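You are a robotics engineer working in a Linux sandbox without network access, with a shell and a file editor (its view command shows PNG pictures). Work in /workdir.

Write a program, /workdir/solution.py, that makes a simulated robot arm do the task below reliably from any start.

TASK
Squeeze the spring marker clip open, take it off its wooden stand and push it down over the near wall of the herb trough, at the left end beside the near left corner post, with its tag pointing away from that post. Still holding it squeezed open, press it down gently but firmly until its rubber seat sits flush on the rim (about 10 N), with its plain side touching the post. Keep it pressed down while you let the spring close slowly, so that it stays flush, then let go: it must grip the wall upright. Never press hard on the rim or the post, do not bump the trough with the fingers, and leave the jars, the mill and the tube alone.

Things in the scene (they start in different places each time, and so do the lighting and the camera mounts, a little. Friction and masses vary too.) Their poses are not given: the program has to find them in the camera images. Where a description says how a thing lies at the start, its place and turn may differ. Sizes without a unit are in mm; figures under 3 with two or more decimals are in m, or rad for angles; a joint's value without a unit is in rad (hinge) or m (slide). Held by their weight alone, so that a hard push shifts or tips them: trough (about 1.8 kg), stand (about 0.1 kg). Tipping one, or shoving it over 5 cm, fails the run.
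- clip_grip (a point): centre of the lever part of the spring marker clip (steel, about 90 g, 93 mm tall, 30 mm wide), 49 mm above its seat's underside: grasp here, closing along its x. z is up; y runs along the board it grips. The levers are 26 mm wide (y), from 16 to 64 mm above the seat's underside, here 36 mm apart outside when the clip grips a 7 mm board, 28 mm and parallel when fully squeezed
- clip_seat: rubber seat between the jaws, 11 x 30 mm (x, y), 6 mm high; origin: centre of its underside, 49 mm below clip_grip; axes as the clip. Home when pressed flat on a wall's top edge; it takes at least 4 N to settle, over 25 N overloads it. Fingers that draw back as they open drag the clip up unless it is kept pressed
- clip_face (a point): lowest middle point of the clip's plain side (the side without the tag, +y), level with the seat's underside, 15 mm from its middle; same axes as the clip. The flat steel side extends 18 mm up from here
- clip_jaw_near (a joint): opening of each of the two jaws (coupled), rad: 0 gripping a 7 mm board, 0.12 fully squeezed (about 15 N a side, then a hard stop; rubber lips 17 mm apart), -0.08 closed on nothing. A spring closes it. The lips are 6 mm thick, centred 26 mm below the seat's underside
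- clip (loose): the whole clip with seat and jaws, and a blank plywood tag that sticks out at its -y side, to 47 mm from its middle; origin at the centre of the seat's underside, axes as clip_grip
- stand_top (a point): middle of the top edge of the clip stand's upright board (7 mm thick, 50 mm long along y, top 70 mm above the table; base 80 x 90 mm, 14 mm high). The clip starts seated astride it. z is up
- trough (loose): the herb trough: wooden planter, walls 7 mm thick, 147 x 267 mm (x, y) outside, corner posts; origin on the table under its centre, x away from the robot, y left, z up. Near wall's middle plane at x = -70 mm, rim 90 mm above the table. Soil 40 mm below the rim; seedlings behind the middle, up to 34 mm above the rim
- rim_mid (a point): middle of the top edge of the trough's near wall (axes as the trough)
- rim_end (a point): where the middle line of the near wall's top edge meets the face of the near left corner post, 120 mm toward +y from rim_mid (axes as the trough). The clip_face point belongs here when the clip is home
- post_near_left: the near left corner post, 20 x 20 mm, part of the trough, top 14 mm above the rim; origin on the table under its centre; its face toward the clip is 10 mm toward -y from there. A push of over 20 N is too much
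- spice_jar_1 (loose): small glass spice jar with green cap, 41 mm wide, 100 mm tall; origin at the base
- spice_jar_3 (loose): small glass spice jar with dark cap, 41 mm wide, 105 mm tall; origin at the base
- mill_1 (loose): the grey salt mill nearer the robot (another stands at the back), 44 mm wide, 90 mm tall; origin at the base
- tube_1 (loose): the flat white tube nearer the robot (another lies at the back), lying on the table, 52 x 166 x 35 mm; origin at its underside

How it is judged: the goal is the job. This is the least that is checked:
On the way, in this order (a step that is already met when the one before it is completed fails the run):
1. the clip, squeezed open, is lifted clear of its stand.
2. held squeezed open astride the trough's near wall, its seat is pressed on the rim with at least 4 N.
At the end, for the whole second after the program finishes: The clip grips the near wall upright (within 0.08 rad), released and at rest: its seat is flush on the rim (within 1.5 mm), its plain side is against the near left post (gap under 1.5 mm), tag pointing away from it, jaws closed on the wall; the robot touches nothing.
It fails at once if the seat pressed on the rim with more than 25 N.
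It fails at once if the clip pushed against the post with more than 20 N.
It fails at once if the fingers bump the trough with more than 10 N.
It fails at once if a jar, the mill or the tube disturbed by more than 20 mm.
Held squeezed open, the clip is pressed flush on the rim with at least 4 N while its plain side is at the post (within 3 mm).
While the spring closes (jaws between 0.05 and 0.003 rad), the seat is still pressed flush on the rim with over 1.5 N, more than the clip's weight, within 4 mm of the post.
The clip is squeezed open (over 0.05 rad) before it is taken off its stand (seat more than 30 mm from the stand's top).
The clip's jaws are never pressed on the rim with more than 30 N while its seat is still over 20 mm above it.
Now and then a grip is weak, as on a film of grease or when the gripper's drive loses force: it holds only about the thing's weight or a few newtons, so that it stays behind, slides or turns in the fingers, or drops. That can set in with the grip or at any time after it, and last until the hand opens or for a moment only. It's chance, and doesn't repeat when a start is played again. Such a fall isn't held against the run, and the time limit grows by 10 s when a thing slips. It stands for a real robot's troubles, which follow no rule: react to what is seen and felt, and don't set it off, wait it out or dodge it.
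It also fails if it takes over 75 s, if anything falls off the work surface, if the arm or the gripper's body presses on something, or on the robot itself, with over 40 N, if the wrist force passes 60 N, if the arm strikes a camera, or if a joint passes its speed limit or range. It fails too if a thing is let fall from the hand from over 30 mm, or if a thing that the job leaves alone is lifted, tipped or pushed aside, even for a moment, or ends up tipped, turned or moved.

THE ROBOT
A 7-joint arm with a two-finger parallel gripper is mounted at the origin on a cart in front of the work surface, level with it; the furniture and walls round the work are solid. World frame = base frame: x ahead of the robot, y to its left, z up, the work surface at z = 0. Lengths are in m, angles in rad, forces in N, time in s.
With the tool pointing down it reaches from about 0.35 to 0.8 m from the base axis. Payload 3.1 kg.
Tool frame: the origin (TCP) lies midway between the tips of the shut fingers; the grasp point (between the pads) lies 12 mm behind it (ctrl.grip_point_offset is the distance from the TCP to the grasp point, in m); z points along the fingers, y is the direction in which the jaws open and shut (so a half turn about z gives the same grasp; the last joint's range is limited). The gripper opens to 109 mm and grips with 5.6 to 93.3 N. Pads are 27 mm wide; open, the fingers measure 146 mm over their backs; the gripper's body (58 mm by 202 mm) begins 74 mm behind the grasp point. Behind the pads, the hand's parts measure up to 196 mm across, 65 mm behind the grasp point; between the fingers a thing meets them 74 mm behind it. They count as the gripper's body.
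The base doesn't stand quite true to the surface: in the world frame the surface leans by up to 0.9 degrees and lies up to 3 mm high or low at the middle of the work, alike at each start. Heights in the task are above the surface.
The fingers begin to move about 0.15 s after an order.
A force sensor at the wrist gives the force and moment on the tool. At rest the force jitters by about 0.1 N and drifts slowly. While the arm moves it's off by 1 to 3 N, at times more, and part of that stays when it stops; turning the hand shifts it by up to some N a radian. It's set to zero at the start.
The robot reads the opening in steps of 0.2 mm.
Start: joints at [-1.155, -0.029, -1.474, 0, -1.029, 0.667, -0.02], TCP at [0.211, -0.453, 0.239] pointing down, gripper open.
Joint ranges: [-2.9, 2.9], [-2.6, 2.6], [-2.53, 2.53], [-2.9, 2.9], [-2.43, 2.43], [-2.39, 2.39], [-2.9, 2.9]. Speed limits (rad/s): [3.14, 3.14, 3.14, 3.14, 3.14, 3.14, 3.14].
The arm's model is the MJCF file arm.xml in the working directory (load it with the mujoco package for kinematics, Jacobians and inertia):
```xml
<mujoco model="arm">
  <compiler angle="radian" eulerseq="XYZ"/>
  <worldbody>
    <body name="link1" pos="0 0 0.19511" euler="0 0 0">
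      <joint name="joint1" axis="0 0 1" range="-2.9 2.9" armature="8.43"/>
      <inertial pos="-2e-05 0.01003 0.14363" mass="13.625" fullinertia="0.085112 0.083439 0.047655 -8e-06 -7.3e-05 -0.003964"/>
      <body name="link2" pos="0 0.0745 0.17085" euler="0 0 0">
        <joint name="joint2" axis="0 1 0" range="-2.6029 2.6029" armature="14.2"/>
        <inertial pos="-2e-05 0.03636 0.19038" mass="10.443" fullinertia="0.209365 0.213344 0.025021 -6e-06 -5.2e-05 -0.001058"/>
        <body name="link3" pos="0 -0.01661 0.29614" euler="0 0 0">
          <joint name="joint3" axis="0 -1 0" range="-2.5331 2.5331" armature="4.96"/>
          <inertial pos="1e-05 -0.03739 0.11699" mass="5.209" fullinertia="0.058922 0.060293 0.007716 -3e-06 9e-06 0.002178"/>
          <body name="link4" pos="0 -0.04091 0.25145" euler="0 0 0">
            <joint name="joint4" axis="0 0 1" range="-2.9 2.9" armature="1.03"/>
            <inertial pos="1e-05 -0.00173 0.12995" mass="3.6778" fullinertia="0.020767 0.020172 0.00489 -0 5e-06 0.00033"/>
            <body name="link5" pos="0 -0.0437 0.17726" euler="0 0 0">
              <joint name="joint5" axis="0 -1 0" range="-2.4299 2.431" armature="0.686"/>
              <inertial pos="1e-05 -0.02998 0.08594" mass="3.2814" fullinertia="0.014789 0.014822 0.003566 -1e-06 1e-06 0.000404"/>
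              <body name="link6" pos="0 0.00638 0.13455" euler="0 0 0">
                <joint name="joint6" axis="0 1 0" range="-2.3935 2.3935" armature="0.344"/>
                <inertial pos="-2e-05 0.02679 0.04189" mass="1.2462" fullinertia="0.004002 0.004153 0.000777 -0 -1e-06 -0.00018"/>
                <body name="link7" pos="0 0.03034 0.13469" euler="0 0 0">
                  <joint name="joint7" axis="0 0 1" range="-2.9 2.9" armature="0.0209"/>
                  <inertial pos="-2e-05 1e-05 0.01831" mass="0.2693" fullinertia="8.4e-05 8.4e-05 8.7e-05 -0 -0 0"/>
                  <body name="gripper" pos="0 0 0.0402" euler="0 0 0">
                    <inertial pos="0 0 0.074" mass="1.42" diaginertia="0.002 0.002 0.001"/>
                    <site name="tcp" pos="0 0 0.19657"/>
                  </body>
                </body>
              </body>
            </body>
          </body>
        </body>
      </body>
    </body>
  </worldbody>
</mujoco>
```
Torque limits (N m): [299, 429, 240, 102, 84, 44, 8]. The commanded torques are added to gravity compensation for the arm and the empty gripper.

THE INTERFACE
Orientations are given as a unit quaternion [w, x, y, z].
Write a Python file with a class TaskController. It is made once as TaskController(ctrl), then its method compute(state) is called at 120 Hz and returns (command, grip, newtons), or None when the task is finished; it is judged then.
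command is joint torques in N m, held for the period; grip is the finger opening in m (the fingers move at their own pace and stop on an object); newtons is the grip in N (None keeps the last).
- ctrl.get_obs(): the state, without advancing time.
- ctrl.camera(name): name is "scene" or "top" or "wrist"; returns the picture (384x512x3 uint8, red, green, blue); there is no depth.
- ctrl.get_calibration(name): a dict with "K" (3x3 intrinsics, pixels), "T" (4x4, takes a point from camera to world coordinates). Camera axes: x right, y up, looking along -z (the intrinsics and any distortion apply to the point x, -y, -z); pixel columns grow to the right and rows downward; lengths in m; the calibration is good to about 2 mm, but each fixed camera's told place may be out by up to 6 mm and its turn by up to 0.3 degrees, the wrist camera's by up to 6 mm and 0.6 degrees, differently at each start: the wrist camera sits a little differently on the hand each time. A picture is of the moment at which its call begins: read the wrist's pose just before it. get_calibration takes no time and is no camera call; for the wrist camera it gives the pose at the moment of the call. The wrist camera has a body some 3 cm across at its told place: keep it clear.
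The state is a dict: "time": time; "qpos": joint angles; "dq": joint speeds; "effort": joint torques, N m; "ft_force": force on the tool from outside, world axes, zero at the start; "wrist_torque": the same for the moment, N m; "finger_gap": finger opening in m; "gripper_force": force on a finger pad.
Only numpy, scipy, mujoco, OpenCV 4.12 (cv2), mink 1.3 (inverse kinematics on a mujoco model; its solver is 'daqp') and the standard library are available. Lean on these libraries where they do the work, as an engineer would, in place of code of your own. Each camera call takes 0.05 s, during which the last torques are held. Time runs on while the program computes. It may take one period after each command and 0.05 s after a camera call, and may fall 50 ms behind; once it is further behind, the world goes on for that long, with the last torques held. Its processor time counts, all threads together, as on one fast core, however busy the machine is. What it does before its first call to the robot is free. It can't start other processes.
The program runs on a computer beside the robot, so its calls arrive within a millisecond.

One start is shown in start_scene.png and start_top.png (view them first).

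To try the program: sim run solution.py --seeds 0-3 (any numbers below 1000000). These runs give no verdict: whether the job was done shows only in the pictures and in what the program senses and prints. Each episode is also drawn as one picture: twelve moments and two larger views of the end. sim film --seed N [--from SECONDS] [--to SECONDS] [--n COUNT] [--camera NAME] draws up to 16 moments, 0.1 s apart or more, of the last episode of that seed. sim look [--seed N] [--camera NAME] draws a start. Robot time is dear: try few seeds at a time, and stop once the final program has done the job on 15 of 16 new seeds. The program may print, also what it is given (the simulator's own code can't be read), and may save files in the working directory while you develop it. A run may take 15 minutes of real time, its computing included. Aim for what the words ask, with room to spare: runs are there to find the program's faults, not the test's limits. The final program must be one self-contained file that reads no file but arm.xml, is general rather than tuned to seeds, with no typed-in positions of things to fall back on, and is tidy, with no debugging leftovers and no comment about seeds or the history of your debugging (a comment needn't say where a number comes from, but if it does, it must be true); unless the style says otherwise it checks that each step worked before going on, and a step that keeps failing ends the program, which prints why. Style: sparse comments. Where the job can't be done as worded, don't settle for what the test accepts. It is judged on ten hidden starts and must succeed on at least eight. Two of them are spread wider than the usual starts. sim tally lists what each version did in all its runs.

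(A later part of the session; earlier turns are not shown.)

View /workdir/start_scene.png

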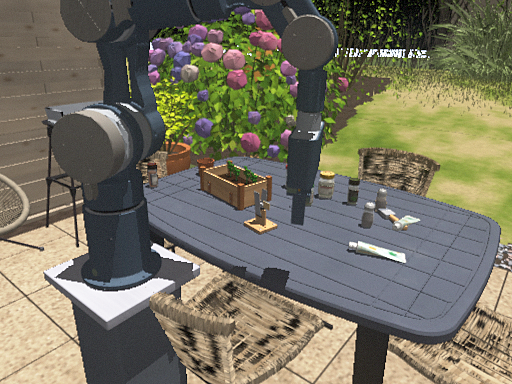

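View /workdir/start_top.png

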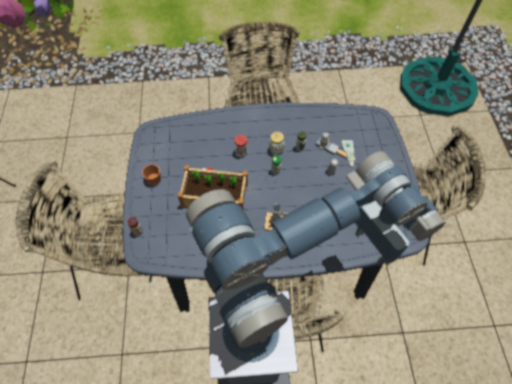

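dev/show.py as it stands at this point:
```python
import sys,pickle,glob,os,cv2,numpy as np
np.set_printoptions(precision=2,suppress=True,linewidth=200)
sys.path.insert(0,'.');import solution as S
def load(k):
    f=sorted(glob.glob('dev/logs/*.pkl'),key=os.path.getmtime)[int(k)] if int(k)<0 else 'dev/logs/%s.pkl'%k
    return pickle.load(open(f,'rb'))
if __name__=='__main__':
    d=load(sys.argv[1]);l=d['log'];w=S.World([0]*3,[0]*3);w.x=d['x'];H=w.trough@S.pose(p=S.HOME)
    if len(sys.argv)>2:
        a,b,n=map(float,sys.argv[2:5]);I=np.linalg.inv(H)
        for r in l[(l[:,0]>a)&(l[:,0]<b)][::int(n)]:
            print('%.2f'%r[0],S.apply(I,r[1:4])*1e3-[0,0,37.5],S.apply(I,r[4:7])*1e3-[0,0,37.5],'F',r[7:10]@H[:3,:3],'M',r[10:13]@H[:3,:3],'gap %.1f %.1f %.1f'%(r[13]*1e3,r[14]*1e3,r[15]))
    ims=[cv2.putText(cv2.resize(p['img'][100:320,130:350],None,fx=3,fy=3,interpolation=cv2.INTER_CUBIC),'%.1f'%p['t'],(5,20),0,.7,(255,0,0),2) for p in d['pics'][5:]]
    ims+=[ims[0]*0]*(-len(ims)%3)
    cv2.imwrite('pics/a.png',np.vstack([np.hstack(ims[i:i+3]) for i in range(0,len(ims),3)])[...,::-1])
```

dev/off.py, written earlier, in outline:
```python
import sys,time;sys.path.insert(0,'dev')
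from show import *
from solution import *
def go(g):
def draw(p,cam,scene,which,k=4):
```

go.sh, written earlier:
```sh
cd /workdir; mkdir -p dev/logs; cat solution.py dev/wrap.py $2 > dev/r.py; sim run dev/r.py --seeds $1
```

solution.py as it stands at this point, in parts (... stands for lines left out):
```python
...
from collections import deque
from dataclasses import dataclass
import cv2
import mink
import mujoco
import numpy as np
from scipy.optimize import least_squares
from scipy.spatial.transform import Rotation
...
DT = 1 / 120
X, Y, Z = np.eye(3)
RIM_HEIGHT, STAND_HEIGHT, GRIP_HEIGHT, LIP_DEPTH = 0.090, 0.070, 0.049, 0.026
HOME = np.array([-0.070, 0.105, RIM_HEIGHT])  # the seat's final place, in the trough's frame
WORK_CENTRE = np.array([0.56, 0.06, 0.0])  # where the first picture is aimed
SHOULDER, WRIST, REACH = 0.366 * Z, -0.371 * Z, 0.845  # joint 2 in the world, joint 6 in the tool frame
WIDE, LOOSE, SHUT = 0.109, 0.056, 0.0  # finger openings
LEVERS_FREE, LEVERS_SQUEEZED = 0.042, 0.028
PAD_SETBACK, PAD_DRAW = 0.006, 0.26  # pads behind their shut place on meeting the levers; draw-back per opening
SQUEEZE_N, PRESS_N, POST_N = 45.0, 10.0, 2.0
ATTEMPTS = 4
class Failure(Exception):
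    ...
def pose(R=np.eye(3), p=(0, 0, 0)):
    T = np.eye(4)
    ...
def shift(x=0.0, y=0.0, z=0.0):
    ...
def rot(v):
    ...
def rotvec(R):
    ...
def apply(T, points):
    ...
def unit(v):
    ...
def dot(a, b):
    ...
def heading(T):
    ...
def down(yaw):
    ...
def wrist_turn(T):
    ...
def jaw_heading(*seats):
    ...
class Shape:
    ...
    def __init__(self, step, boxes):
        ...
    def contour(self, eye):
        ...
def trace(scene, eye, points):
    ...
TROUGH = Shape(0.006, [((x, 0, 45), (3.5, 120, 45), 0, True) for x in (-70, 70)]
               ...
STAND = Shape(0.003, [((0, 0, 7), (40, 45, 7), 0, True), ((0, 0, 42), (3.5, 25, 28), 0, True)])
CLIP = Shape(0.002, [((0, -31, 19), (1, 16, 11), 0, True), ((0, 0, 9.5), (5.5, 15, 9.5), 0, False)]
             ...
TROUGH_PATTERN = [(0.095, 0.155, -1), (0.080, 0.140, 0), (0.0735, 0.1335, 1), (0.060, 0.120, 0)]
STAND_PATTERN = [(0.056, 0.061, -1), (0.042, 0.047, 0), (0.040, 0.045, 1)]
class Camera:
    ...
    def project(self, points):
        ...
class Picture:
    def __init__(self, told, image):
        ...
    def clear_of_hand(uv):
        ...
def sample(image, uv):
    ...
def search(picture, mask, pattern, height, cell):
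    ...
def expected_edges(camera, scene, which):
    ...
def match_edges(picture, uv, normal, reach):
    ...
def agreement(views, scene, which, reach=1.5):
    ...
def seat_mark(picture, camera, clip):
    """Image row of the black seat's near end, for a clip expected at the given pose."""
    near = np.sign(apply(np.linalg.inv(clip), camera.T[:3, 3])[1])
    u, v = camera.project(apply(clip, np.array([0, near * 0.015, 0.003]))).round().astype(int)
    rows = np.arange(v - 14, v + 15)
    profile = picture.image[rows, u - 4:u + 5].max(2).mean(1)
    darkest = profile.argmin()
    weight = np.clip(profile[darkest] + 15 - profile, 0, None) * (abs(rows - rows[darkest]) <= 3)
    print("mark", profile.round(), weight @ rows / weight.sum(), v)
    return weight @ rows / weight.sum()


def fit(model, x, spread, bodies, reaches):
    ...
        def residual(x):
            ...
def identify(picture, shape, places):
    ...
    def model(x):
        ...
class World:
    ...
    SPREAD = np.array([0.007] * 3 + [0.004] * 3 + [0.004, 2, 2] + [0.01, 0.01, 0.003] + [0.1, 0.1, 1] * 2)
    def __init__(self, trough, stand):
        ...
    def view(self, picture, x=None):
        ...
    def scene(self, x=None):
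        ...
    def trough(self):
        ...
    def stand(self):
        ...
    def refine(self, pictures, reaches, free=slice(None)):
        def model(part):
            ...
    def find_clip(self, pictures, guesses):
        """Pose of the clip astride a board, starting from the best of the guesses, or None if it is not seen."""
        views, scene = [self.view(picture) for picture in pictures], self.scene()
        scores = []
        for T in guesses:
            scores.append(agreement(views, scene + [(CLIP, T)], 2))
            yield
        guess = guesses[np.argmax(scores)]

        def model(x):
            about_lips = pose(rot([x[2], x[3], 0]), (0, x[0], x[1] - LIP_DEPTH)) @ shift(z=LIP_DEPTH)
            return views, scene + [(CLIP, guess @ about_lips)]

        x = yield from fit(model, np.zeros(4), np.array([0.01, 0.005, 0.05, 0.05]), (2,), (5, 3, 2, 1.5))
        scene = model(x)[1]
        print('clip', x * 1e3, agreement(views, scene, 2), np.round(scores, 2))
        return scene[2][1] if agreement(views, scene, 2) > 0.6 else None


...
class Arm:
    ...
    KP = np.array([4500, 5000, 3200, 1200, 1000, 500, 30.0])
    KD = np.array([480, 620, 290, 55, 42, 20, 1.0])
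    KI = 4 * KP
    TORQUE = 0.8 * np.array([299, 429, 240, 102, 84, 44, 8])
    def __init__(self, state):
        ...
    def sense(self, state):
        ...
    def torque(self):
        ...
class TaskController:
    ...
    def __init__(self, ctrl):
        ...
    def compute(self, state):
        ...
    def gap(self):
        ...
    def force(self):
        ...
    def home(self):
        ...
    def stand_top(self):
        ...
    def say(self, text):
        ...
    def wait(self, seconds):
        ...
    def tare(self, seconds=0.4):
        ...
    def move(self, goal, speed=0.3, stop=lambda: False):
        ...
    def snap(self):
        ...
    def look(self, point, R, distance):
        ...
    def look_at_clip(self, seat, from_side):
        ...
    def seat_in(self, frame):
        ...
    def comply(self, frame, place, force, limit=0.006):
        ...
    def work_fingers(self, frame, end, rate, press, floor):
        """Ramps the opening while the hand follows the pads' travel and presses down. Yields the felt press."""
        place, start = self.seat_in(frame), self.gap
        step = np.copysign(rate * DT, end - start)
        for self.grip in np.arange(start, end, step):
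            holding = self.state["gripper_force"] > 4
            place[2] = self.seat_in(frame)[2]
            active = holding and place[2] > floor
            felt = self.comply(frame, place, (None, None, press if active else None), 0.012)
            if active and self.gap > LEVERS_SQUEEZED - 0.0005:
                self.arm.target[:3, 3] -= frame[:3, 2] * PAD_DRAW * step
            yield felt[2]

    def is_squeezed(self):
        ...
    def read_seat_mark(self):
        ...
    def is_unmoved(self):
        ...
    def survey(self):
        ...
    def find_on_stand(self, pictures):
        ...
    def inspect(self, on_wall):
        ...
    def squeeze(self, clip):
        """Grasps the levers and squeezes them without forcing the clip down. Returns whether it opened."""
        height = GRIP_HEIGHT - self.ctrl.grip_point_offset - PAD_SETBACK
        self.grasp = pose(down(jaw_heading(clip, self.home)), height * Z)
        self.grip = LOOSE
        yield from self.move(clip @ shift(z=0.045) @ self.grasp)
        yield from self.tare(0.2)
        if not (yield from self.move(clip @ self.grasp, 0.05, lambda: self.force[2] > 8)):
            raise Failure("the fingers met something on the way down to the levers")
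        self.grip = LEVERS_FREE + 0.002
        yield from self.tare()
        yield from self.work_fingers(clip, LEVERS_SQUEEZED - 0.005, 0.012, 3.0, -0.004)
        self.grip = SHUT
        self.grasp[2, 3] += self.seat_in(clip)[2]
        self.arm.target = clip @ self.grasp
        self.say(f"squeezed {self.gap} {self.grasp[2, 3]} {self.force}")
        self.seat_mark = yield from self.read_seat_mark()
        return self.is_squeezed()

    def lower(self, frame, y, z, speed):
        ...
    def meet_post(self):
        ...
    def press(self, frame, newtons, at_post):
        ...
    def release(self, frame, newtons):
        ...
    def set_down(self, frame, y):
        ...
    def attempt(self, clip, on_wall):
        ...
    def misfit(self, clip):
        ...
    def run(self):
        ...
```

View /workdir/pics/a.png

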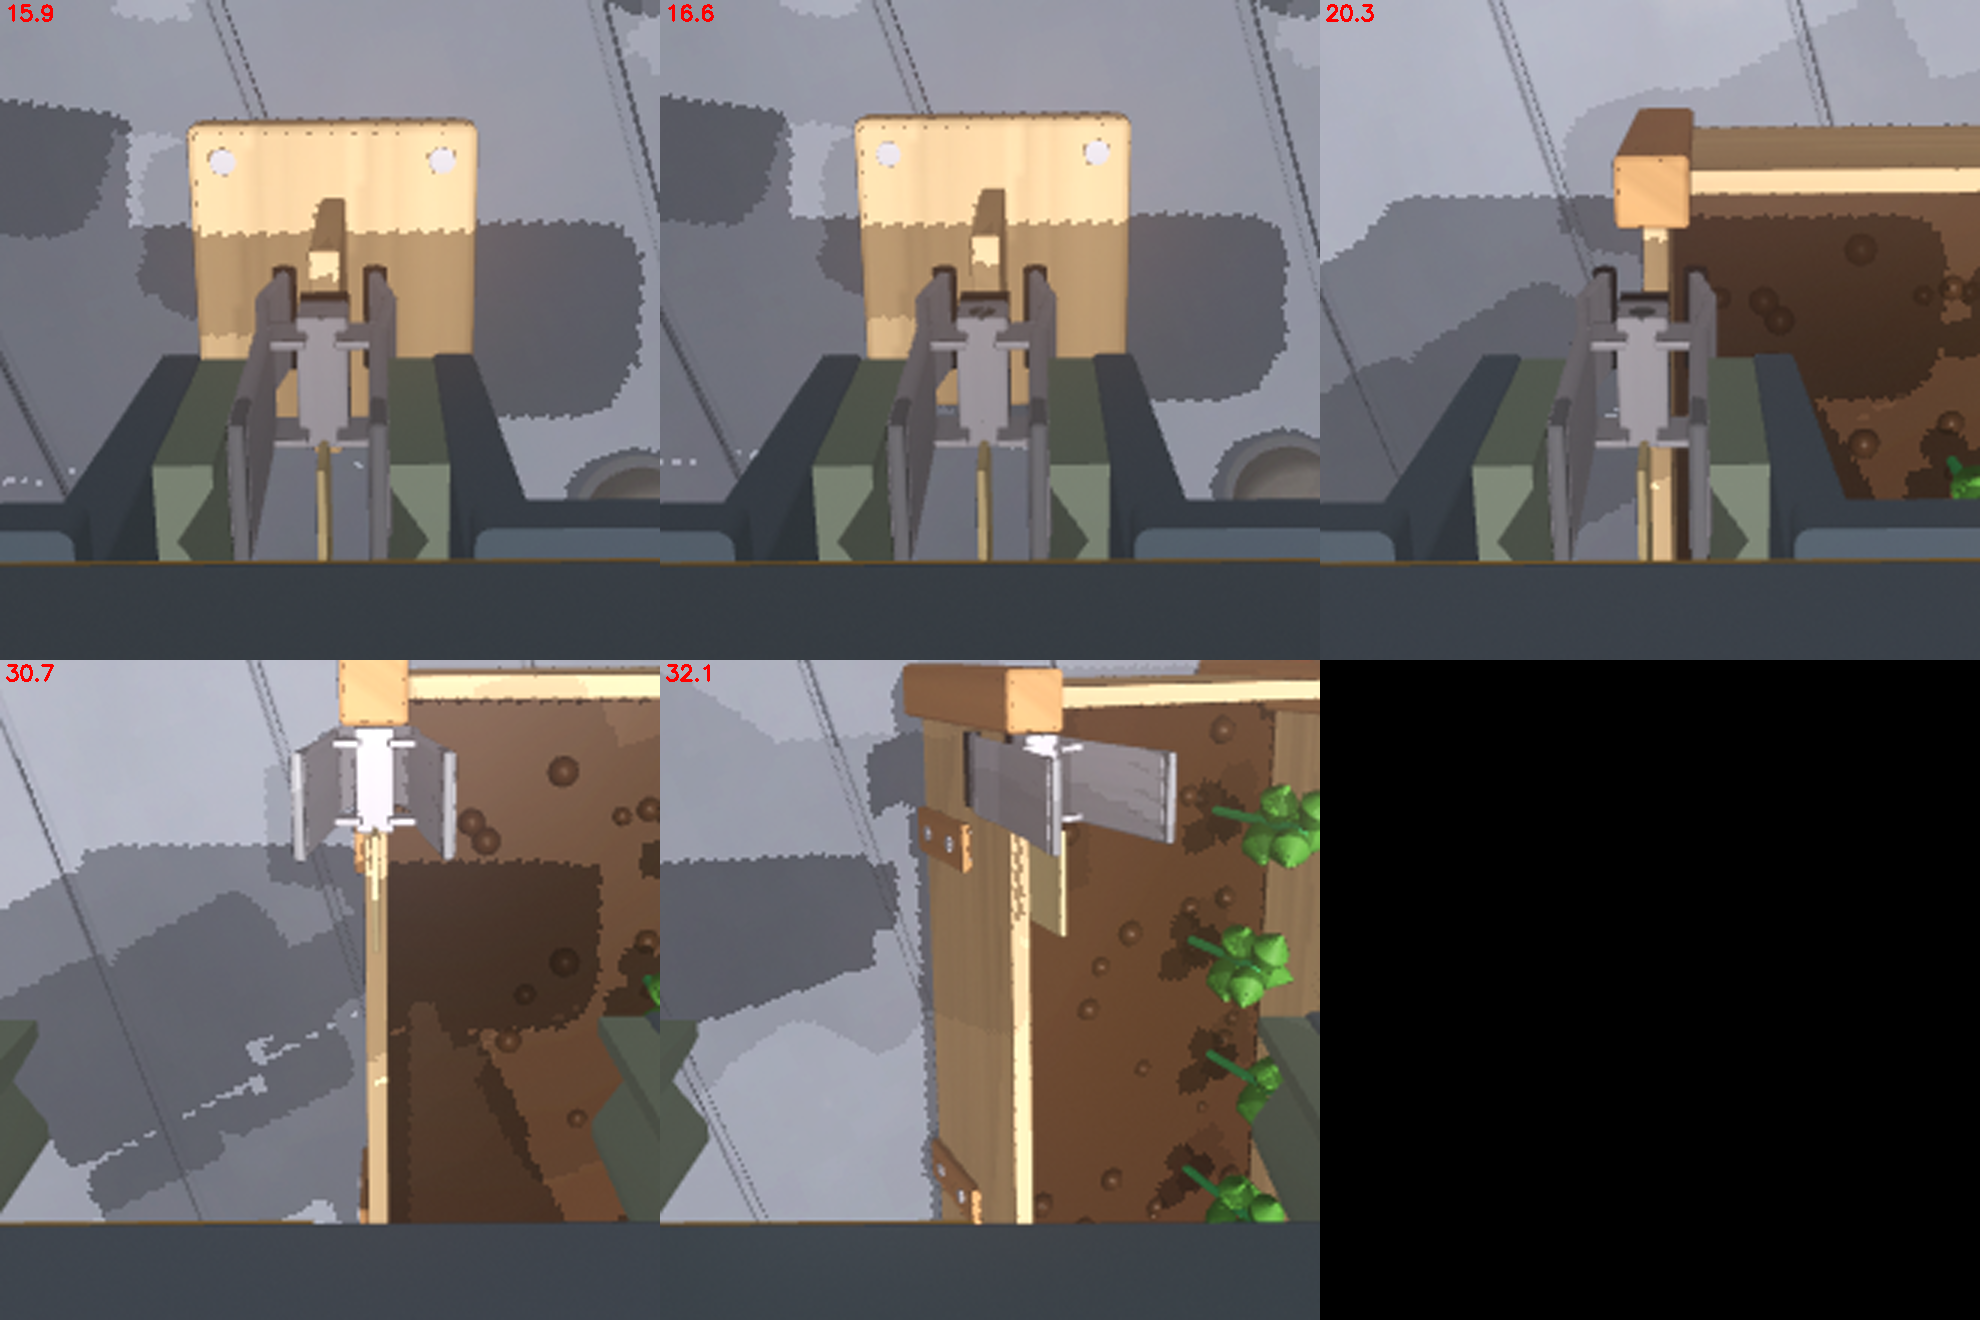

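```bash
cd /workdir; python - <<'E'
s=open('solution.py').read()
def rep(a,b):
    global s
    assert s.count(a)==1,(a,s.count(a)); s=s.replace(a,b)
rep("        self.arm.target = clip @ self.grasp\n","")
rep("            place[2] = self.seat_in(frame)[2]\n","            place[1:] = self.seat_in(frame)[1:]\n")
rep('print("mark", profile.round(), weight @ rows / weight.sum(), v)','print("mark", profile[9:23].round(), round(weight @ rows / weight.sum(), 2), v)')
rep(", np.round(scores, 2))",", np.sort(scores)[-2:])")
open('solution.py','w').write(s)
E
sh dev/go.sh 10-17 2>&1 | grep -v drawn | cut -c1-220
```

```text
seed 10: stopped at 9.71 s: joint 5 passed its speed limit (9.71 s, 0.12 s of it while the program computed)
  peaks (forces smoothed over 0.04 s; joint_speed as a share of its limit): {'wrist_N': 18.5, 'joint_speed': 1.37}
  printed:
    dev/logs/2164082.pkl
seed 11: ran (34.42 s, 0.23 s of it while the program computed)
  peaks (forces smoothed over 0.04 s; joint_speed as a share of its limit): {'wrist_N': 10.15, 'joint_speed': 0.69}
  printed:
    dev/logs/2164084.pkl
    [   5.138    7.782    2.04     0.021    2.212    4.456    2.748  179.973 -257.763   15.036   -1.952   -0.322  550.11   117.771 -328.269  519.411 -250.532 -372.308] [np.float64(0.9945848375451264), np.float64(0.888888
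    clip [ 0.734  0.493 -4.165 -8.244] 0.9375 [0.793 0.927]
     15.9 s  squeezed 0.027250000000000003 0.03343003120423257 [-0.967  0.202  2.154]
    mark [240. 239. 239. 239. 169.  52.  43.  96. 177. 178. 178. 179. 181. 183.] 207.72 207
    mark [227. 229. 230. 230. 161.  52.  43.  95. 177. 178. 178. 179. 181. 182.] 207.69 207
    mark [181. 183. 182. 183. 132.  56.  51.  69. 195. 196. 196. 197. 199. 196.] 207.59 207
     24.4 s  post [-0.066 -0.136  4.82 ] [ 0.302 -2.041  0.44 ]
     26.1 s  pressed [-0.069 -0.182 -1.646] [-2.204 -2.29  10.442]
     29.3 s  released [-0.323 -0.464 -5.047] 9.160733358006203
    clip [ 0.537 -2.258  4.925 -0.818] 0.9213483146067416 [0.197 0.929]
     33.1 s  clip seen -0.4 mm from the post, -2.3 mm up, leaning 0.005 rad
     33.1 s  done
seed 12: ran (34.46 s, 0.05 s of it while the program computed)
  peaks (forces smoothed over 0.04 s; joint_speed as a share of its limit): {'wrist_N': 10.12, 'joint_speed': 0.69}
  printed:
    dev/logs/2164087.pkl
    [   3.561   -3.406    0.705    0.146   -3.032   -1.732    2.1   -757.532  243.463   15.102   -0.663   -0.31   498.99   151.405 -216.539  546.94  -242.002 -383.927] [np.float64(0.9946428571428572), np.float64(0.885474
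    clip [ -0.45    0.368  -2.156 -12.515] 0.9260204081632653 [0.771 0.931]
     15.8 s  squeezed 0.027250000000000003 0.03339664878302447 [-1.027  0.384  1.563]
    mark [189. 191. 193. 195. 128.  35.  28.  79. 110. 111. 112. 113. 109. 147.] 200.64 200
    mark [198. 198. 198. 197. 196. 128.  34.  27.  78. 109. 106.  90.  92.  94.] 200.66 199
    mark [142. 140. 137. 138. 136.  86.  28.  25.  54.  99. 101. 102. 104. 105.] 200.56 199
     24.2 s  post [-0.107 -0.303  4.859] [ 0.8   -2.04   0.387]
     26.2 s  pressed [-0.001 -0.354 -2.653] [-2.159 -2.193 10.603]
     29.3 s  released [-0.27  -0.328 -5.893] 9.031721017978855
    clip [ 0.01  -2.675  0.813 -1.387] 0.9316546762589928 [0.217 0.926]
     33.2 s  clip seen 0.0 mm from the post, -2.7 mm up, leaning 0.002 rad
     33.2 s  done
seed 13: ran (34.47 s, 0.15 s of it while the program computed)
  peaks (forces smoothed over 0.04 s; joint_speed as a share of its limit): {'wrist_N': 10.57, 'joint_speed': 0.69}
  printed:
    dev/logs/2164079.pkl
    [  -2.14     2.846    1.606   -2.111    0.001   -1.997    0.819  464.474 -387.612   14.598   -9.493   -0.669  638.991  201.395 -153.989  481.864 -165.397 -496.383] [np.float64(0.9946524064171123), np.float64(0.898591
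    clip [ 1.329  1.328 -4.418 -0.749] 0.9197994987468672 [0.743 0.901]
     16.0 s  squeezed 0.027250000000000003 0.0334375605113227 [ 0.199 -0.077  1.988]
    mark [187. 187. 188. 160.  67.  61.  64. 141. 142. 113. 109. 132. 137. 171.] 202.08 202
    mark [188. 171. 157. 155. 136.  65.  61.  65. 139. 141. 117.  91.  97. 136.] 202.0 201
    mark [157. 159. 160. 172. 148.  61.  57.  61. 149. 151. 151. 151. 151. 147.] 201.99 201
     24.5 s  post [-0.142 -0.314  4.842] [ 0.236 -2.015  0.016]
     26.2 s  pressed [-0.029 -0.297 -0.526] [-1.472 -2.99  11.125]
     29.3 s  released [-0.361 -0.205 -4.756] 9.27270833656212
    clip [-0.066 -1.112 -4.816 -3.941] 0.910394265232975 [0.203 0.932]
     33.2 s  clip seen -0.1 mm from the post, -1.1 mm up, leaning 0.006 rad
     33.2 s  done
seed 14: ran (34.59 s, 0.19 s of it while the program computed)
  peaks (forces smoothed over 0.04 s; joint_speed as a share of its limit): {'wrist_N': 10.44, 'joint_speed': 0.69}
  printed:
    dev/logs/2164695.pkl
    [   0.597   -3.02    -0.572   -1.283    1.623    1.295    3.143 -360.324 -112.084   13.772   -7.61    -0.546  549.342  187.614  295.85   638.577 -265.855  215.938] [np.float64(0.9946140035906643), np.float64(0.881720
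    clip [ 0.35   1.282 -4.355  0.699] 0.8902439024390244 [0.789 0.884]
     16.0 s  squeezed 0.027250000000000003 0.032715019993435145 [-0.48  -0.635  1.797]
    mark [160. 159. 157. 131.  74.  71.  72. 105. 118. 104.  89.  89. 106. 130.] 206.04 206
    mark [164. 178. 178. 177. 150.  78.  73.  74. 106. 118. 105.  89.  95. 112.] 206.09 205
    mark [144. 145. 145. 141. 141.  54.  49.  50.  97. 112. 112. 114. 116. 113.] 206.12 205
     24.6 s  post [0.058 0.132 4.858] [ 0.275 -2.041 -0.192]
     26.3 s  pressed [ 0.035  0.119 -0.66 ] [-1.85  -2.244 10.338]
     29.5 s  released [-0.385  0.521 -4.881] 9.37782693614365
    clip [-0.031 -1.653 -3.175  1.067] 0.9194139194139194 [0.202 0.924]
     33.3 s  clip seen -0.1 mm from the post, -1.7 mm up, leaning 0.003 rad
     33.3 s  done
seed 15: ran (34.43 s, 0.28 s of it while the program computed)
  peaks (forces smoothed over 0.04 s; joint_speed as a share of its limit): {'wrist_N': 11.31, 'joint_speed': 0.69}
  printed:
    dev/logs/2165084.pkl
    [   8.637   -2.521    0.15     5.281   -2.458   -1.787    2.424 -720.133  901.924   13.7     -7.032   -0.656  563.917   88.301 -316.696  468.06  -314.785 -154.6  ] [np.float64(0.9944954128440368), np.float64(0.873198
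    clip [ 0.897  0.975 -7.684 -1.237] 0.8985148514851485 [0.755 0.876]
     16.1 s  squeezed 0.027250000000000003 0.03350912208946028 [-0.822  0.201  2.279]
    mark [172. 172. 170. 144.  79.  76.  78. 113. 115. 100.  96. 103. 118. 157.] 203.02 203
    mark [186. 187. 188. 189. 163.  79.  75.  77. 112. 113.  89.  83.  89. 116.] 203.06 202
    mark [173. 173. 173. 176. 144.  56.  51.  55. 110. 111. 112. 112. 112. 115.] 203.02 202
     24.6 s  post [-0.049 -0.264  4.866] [ 0.508 -2.049  0.29 ]
     26.2 s  pressed [ 0.012 -0.236 -0.458] [-1.237 -2.858 11.134]
     29.3 s  released [-0.336 -0.149 -4.308] 8.837673128764909
    clip [-0.108 -1.518  0.139  1.296] 0.9263157894736842 [0.204 0.921]
     33.1 s  clip seen 0.1 mm from the post, -1.5 mm up, leaning 0.001 rad
     33.1 s  done
seed 16: ran (34.83 s, 0.15 s of it while the program computed)
  peaks (forces smoothed over 0.04 s; joint_speed as a share of its limit): {'wrist_N': 10.65, 'joint_speed': 1.0}
  printed:
    dev/logs/2165087.pkl
    [   5.748    3.592    1.675    1.708    2.08    -0.751    3.4   -494.749 -251.99    12.22    -2.874   -0.841  540.683  107.908  -89.774  607.04  -381.325  353.8  ] [np.float64(0.9945750452079566), np.float64(0.864)]
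    clip [-1.077  0.473 -9.093 -5.581] 0.8114143920595533 [0.696 0.817]
     16.1 s  squeezed 0.027250000000000003 0.03280179859987646 [-1.598 -0.266  3.255]
    mark [158. 159. 159. 159. 113.  78.  78.  79. 115. 116. 116. 116. 116. 115.] 208.98 208
    mark [151. 149. 147. 146. 146. 112.  82.  82.  83. 116. 117. 106.  90.  91.] 208.98 207
    mark [118. 119. 119. 120. 102.  49.  46.  47.  92. 109.  96.  77.  73.  85.] 209.04 208
     24.8 s  post [-0.065 -0.025  4.831] [ 0.247 -2.053 -0.093]
     26.6 s  pressed [-0.052 -0.008 -1.27 ] [-1.757 -2.572 10.541]
     29.7 s  released [-0.267  0.165 -5.17 ] 9.192172874661704
    clip [ 0.29  -1.142  0.975 -6.196] 0.894927536231884 [0.197 0.911]
     33.5 s  clip seen -0.3 mm from the post, -1.1 mm up, leaning 0.006 rad
     33.5 s  done
seed 17: ran (34.19 s, 0.1 s of it while the program computed)
  peaks (forces smoothed over 0.04 s; joint_speed as a share of its limit): {'wrist_N': 10.8, 'joint_speed': 0.69}
  printed:
    dev/logs/2165116.pkl
    [   2.18     1.366    6.038    1.325   -3.606   -3.833    1.416  245.081 -158.782   14.195   -9.138   -0.236  625.685  124.725  -73.518  422.511 -211.483  107.622] [np.float64(0.9944341372912802), np.float64(0.904436
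    clip [ 1.418  0.204 -4.477 -0.287] 0.8925 [0.701 0.829]
     15.7 s  squeezed 0.027250000000000003 0.033512916214129176 [ 0.495 -0.43   1.925]
    mark [178. 178. 178. 133.  40.  34.  62. 112. 110.  70.  67.  85. 127. 146.] 197.64 198
    mark [175. 173. 173. 174. 132.  40.  33.  62. 113. 110.  70.  67.  84. 128.] 197.63 197
    mark [156. 154. 155. 155. 131.  45.  39.  72. 127. 129. 123. 128. 130. 142.] 197.62 197
     24.1 s  post [-0.031 -0.408  4.9  ] [ 0.575 -2.119  0.137]
     25.9 s  pressed [ 0.074 -0.404 -1.379] [-1.301 -2.489 10.822]
     29.1 s  released [-0.165 -0.114 -5.491] 9.205134191598802
    clip [-0.13  -1.874 -2.457 -4.207] 0.9392857142857143 [0.201 0.936]
     32.9 s  clip seen 0.1 mm from the post, -1.9 mm up, leaning 0.005 rad
     32.9 s  done
8 run
```

```bash
cd /workdir; cat > dev/q.py <<'E'
import sys;sys.path.insert(0,'dev')
from show import *
for k in ('2164082','2165087'):
    d=load(k);l=d['log'];print(d['x'][12:])
    for r in l[(l[:,0]>6.5)&(l[:,0]<11)][::18]: print('%.2f'%r[0],r[1:4],r[16:23])
E
python dev/q.py; sim film --seed 10 --from 7.5 --n 8
```

```text
[ 0.57  0.07 -0.23  0.46 -0.35  0.36]
6.51 [0.54 0.11 0.24] [ 0.18  0.11 -1.34  0.   -0.97  0.72 -0.91]
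6.66 [0.54 0.1  0.24] [ 0.17  0.11 -1.34  0.   -0.97  0.72 -1.09]
6.81 [0.54 0.1  0.24] [ 0.17  0.11 -1.34  0.   -0.97  0.72 -1.17]
6.96 [0.54 0.1  0.24] [ 0.17  0.11 -1.34  0.   -0.97  0.72 -1.17]
7.11 [0.54 0.1  0.24] [ 0.17  0.11 -1.34  0.   -0.97  0.72 -1.17]
7.31 [0.54 0.1  0.24] [ 0.17  0.11 -1.34  0.   -0.97  0.73 -1.17]
7.46 [0.54 0.1  0.24] [ 0.16  0.1  -1.35  0.   -0.97  0.72 -1.18]
7.61 [0.53 0.08 0.24] [ 0.14  0.07 -1.38 -0.   -0.98  0.7  -1.22]
7.76 [0.53 0.05 0.24] [ 0.09  0.01 -1.45 -0.01 -0.99  0.65 -1.29]
7.91 [0.52 0.01 0.23] [ 0.02 -0.07 -1.53 -0.01 -1.01  0.6  -1.42]
8.06 [ 0.5  -0.04  0.23] [-0.1  -0.16 -1.63  0.   -1.03  0.53 -1.6 ]
8.21 [ 0.49 -0.1   0.22] [-0.27 -0.24 -1.71  0.05 -1.04  0.47 -1.84]
[ 0.54  0.11 -0.09  0.61 -0.38  0.35]
6.51 [0.49 0.14 0.24] [ 0.26  0.01 -1.44  0.   -1.01  0.68 -0.92]
6.66 [0.49 0.14 0.24] [ 0.25  0.01 -1.44 -0.   -1.01  0.68 -1.12]
6.81 [0.5  0.13 0.24] [ 0.24  0.01 -1.44  0.   -1.01  0.68 -1.22]
6.96 [0.5  0.13 0.24] [ 0.24  0.01 -1.44  0.   -1.01  0.68 -1.24]
7.11 [0.5  0.13 0.24] [ 0.24  0.01 -1.44  0.   -1.01  0.68 -1.24]
7.31 [0.5  0.13 0.24] [ 0.24  0.01 -1.44  0.   -1.01  0.68 -1.24]
7.46 [0.5  0.13 0.24] [ 0.24  0.01 -1.44  0.   -1.01  0.68 -1.24]
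7.61 [0.5  0.12 0.24] [ 0.22 -0.01 -1.45 -0.   -1.01  0.67 -1.27]
7.76 [0.5  0.09 0.24] [ 0.17 -0.04 -1.49 -0.01 -1.02  0.64 -1.33]
7.91 [0.5  0.06 0.23] [ 0.1  -0.08 -1.53 -0.01 -1.02  0.61 -1.44]
8.06 [0.51 0.   0.23] [-0.01 -0.13 -1.59  0.   -1.02  0.56 -1.59]
8.21 [ 0.51 -0.06  0.23] [-0.16 -0.16 -1.63  0.03 -1.01  0.51 -1.78]
8.36 [ 0.52 -0.13  0.22] [-0.33 -0.15 -1.64  0.09 -0.99  0.48 -2.01]
8.51 [ 0.53 -0.2   0.22] [-0.51 -0.1  -1.63  0.16 -0.95  0.47 -2.25]
8.66 [ 0.53 -0.27  0.21] [-0.67 -0.01 -1.57  0.24 -0.91  0.48 -2.48]
8.81 [ 0.54 -0.33  0.21] [-0.79  0.1  -1.48  0.31 -0.87  0.52 -2.66]
8.96 [ 0.54 -0.38  0.21] [-0.88  0.22 -1.38  0.37 -0.84  0.57 -2.79]
9.11 [ 0.55 -0.41  0.2 ] [-0.94  0.33 -1.25  0.4  -0.92  0.52 -2.86]
9.26 [ 0.56 -0.43  0.21] [-0.96  0.55 -0.91  0.42 -1.3   0.25 -2.86]
9.41 [ 0.55 -0.44  0.2 ] [-0.99  0.77 -0.61  0.44 -1.66 -0.01 -2.86]
9.56 [ 0.55 -0.45  0.19] [-1.    0.87 -0.49  0.44 -1.81 -0.13 -2.85]
9.71 [ 0.55 -0.45  0.2 ] [-1.    0.84 -0.5   0.44 -1.81 -0.13 -2.85]
9.91 [ 0.55 -0.44  0.2 ] [-1.    0.83 -0.51  0.44 -1.81 -0.12 -2.85]
10.06 [ 0.55 -0.44  0.2 ] [-0.99  0.76 -0.61  0.42 -1.67 -0.01 -2.85]
10.21 [ 0.56 -0.44  0.2 ] [-0.92  0.65 -0.76  0.35 -1.36  0.24 -2.82]
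10.36 [ 0.57 -0.44  0.19] [-0.83  0.63 -0.8   0.24 -1.13  0.48 -2.73]
10.51 [ 0.59 -0.43  0.19] [-0.73  0.67 -0.76  0.13 -0.95  0.7  -2.64]
10.66 [ 0.6  -0.43  0.19] [-0.66  0.73 -0.71  0.04 -0.82  0.87 -2.58]
10.81 [ 0.6  -0.43  0.19] [-0.63  0.75 -0.68  0.   -0.73  0.97 -2.55]
10.96 [ 0.61 -0.43  0.19] [-0.63  0.75 -0.7  -0.   -0.69  1.   -2.55]
picture: /workdir/pics/part_0_10.png
```

```bash
cd /workdir; cat > dev/bias.py <<'E'
import sys;sys.path.insert(0,'dev')
from show import *
import solution as S
from off import P
def go(g):
    try:
        while 1: next(g)
    except StopIteration as e: return e.value
ks=['2162581','2164084','2164087','2164079','2164695','2165084','2165087','2165116']
me=S.match_edges
S.print=lambda *a:None
for bias in (0,.25,.5):
    S.match_edges=lambda *a:(lambda o,f:(o-bias,f))(*me(*a))
    print('bias',bias)
    for k in ks:
        d=load(k);ps=[P(p) for p in d['pics']];w=S.World(d['x'][12:15],d['x'][15:18]);go(w.refine(ps[:5],(10,5,2.5,2)))
        res=[]
        for p in ps[:5]:
            for b in (0,1):
                _,uv,n=S.expected_edges(w.view(p)[1],w.scene(),b);o,f=S.match_edges(p,uv,n,2);res+=list(o[f])
        st=w.stand@S.shift(z=.07);c=go(w.find_clip(ps[3:5],[st@S.shift(y=y) for y in np.arange(-.016,.017,.004)]));a=(np.linalg.inv(st)@c)[:3,3]
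        H=w.trough@S.pose(p=S.HOME);c=go(w.find_clip(ps[-2:],[H]));b=(np.linalg.inv(H)@c)[:3,3]
        l=d['log'];i=np.flatnonzero((l[:,9]>9)&(l[:,0]>22))[0];j=np.flatnonzero((l[:,15]>40))[0]
        print(w.x[:12]*np.r_[[1e3]*7,1,1,[1e3]*3],'res %.2f %.3f'%(np.median(res),np.mean(np.minimum(np.abs(res),1))),a[1:]*1e3,b[1:]*1e3,'touch',(S.apply(np.linalg.inv(H),l[i,1:4])-S.apply(np.linalg.inv(st@S.shift(y=a[1])),l[j,1:4]))*1e3)
E
OMP_NUM_THREADS=1 python dev/bias.py
```

```text
bias 0
[ 5.29 -0.06 -6.02  0.48 -3.63  4.35 -0.1  -0.25 -0.58 12.52 -1.37 -0.57] res -0.09 0.297 [-0.25  0.91] [-0.53 -0.84] touch [ 0.74 -0.9  -1.35]
[ 5.1   7.86  2.02  0.03  2.2   4.49  2.75  0.16 -0.24 15.05 -2.23 -0.29] res -0.09 0.283 [0.85 0.5 ] [-0.06 -2.34] touch [ 0.43 -0.36 -2.13]
[ 3.56 -3.42  0.69  0.13 -3.04 -1.71  2.14 -0.76  0.25 15.13 -0.78 -0.29] res -0.13 0.307 [3.61 0.36] [-0.31 -2.76] touch [ 0.76 -0.42 -2.98]
[-2.19  2.76  1.56 -2.12 -0.02 -1.97  0.81  0.49 -0.36 14.51 -9.64 -0.63] res -0.05 0.256 [5.44 1.32] [-0.52 -1.21] touch [ 0.07 -0.46 -1.78]
[ 0.56 -3.01 -0.6  -1.29  1.62  1.3   3.16 -0.37 -0.1  13.74 -7.63 -0.54] res -0.05 0.271 [0.46 1.26] [-0.15 -1.67] touch [-0.24 -0.13 -1.9 ]
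[ 8.58 -2.53  0.17  5.29 -2.45 -1.78  2.47 -0.71  0.92 13.71 -7.22 -0.66] res -0.08 0.304 [5.12 1.01] [-0.16 -1.54] touch [ 0.08 -0.42 -1.43]
[ 5.7   3.56  1.67  1.7   2.08 -0.74  3.41 -0.49 -0.23 12.19 -2.75 -0.84] res -0.07 0.264 [3.16 0.46] [-0.27 -1.24] touch [ 0.4  -0.56 -1.67]
[ 2.12  1.31  6.03  1.33 -3.6  -3.83  1.41  0.27 -0.14 14.15 -9.15 -0.22] res -0.03 0.280 [-6.47  0.17] [-0.18 -1.93] touch [-0.04 -0.46 -1.53]
bias 0.25
[ 6.25  2.64 -6.3   0.47 -3.59  4.47 -3.19 -1.1  -1.22 13.16 -1.46 -0.56] res -0.17 0.361 [-0.02  0.83] [-0.62 -0.57] touch [ 0.65 -0.91 -1.61]
[ 6.07  9.9   1.69 -0.14  1.78  5.02  0.53 -0.61 -0.5  17.09 -0.76 -0.16] res -0.19 0.344 [1.1  0.81] [-0.29 -2.7 ] touch [ 0.58 -0.35 -3.12]
[ 4.12 -0.38 -0.1  -0.15 -3.36 -0.87  0.64 -2.01  0.09 17.14  2.59 -0.41] res -0.22 0.389 [3.79 0.94] [-0.33 -3.11] touch [ 0.96 -0.37 -4.32]
[  0.35   4.26   1.43  -2.47  -0.51  -0.71   0.44  -0.24  -1.21  16.29 -12.88  -0.37] res -0.14 0.321 [5.84 1.77] [-0.71 -1.75] touch [-0.04 -0.49 -2.96]
[ 2.25  0.41 -0.47 -1.64  1.09  2.3   1.83 -1.83 -0.5  15.8  -7.27 -0.31] res -0.17 0.336 [0.76 1.52] [-0.32 -1.51] touch [-0.3  -0.18 -3.07]
[ 9.55  0.37  1.16  5.08 -2.65 -1.45 -0.2  -1.96  0.59 14.   -7.94 -0.58] res -0.18 0.359 [5.25 1.13] [-0.13 -1.53] touch [ 0.02 -0.24 -1.62]
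[ 6.25  6.24  2.1   1.53  1.55 -0.01  1.27 -1.51 -0.25 13.36 -1.61 -0.62] res -0.17 0.347 [3.39 1.  ] [-0.43 -1.04] touch [ 0.37 -0.6  -2.51]
[  4.01   3.5    7.42   1.2   -4.33  -2.67   0.81  -0.63  -0.44  14.02 -14.12   0.01] res -0.11 0.326 [-6.53  0.62] [-0.37 -1.83] touch [-0.4  -0.55 -2.17]
bias 0.5
[ 6.7   5.13 -6.25  0.35 -3.72  5.04 -5.81 -1.99 -1.61 15.78 -2.93 -0.18] res -0.16 0.403 [0.35 1.18] [-0.67 -1.43] touch [ 0.56 -0.88 -2.61]
[ 7.08 12.68  1.4  -0.43  1.38  5.74 -1.88 -1.8  -0.75 19.06  0.51  0.18] res -0.26 0.406 [1.27 0.74] [-0.53 -3.52] touch [ 0.61 -0.2  -4.09]
[ 4.53  2.24  0.27 -0.39 -3.93  0.33 -0.67 -3.18  0.19 18.62  5.05 -0.12] res -0.27 0.453 [3.92 0.8 ] [-0.49 -4.33] touch [ 1.07 -0.27 -5.3 ]
[  2.35   6.16   1.13  -2.79  -0.8    0.52  -0.2   -1.17  -1.96  16.54 -16.97  -0.05] res -0.16 0.375 [6.18 1.84] [-0.9  -2.33] touch [-0.26 -0.41 -3.49]
[ 2.97  3.21 -0.11 -2.1   0.58  3.28 -0.01 -3.18 -0.63 17.35 -6.92 -0.  ] res -0.19 0.385 [1.04 1.93] [-0.58 -1.91] touch [-0.37 -0.19 -3.96]
[10.12  3.78  2.58  5.   -3.32 -0.36 -2.08 -3.3   0.67 16.97 -7.21 -0.07] res -0.17 0.402 [5.66 1.58] [-0.26 -2.58] touch [ 0.03 -0.15 -3.11]
[ 5.65  9.52  2.49  1.41  1.14  1.01 -0.9  -2.78  0.07 15.16 -0.22 -0.2 ] res -0.22 0.398 [3.75 1.66] [-0.53 -1.71] touch [ 0.31 -0.44 -3.75]
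[  6.92   4.8    8.96   1.04  -4.99  -1.45   0.59  -1.31  -1.04  12.86 -20.08   0.22] res -0.09 0.355 [-6.63  0.95] [-0.46 -2.32] touch [-0.77 -0.42 -2.49]
```

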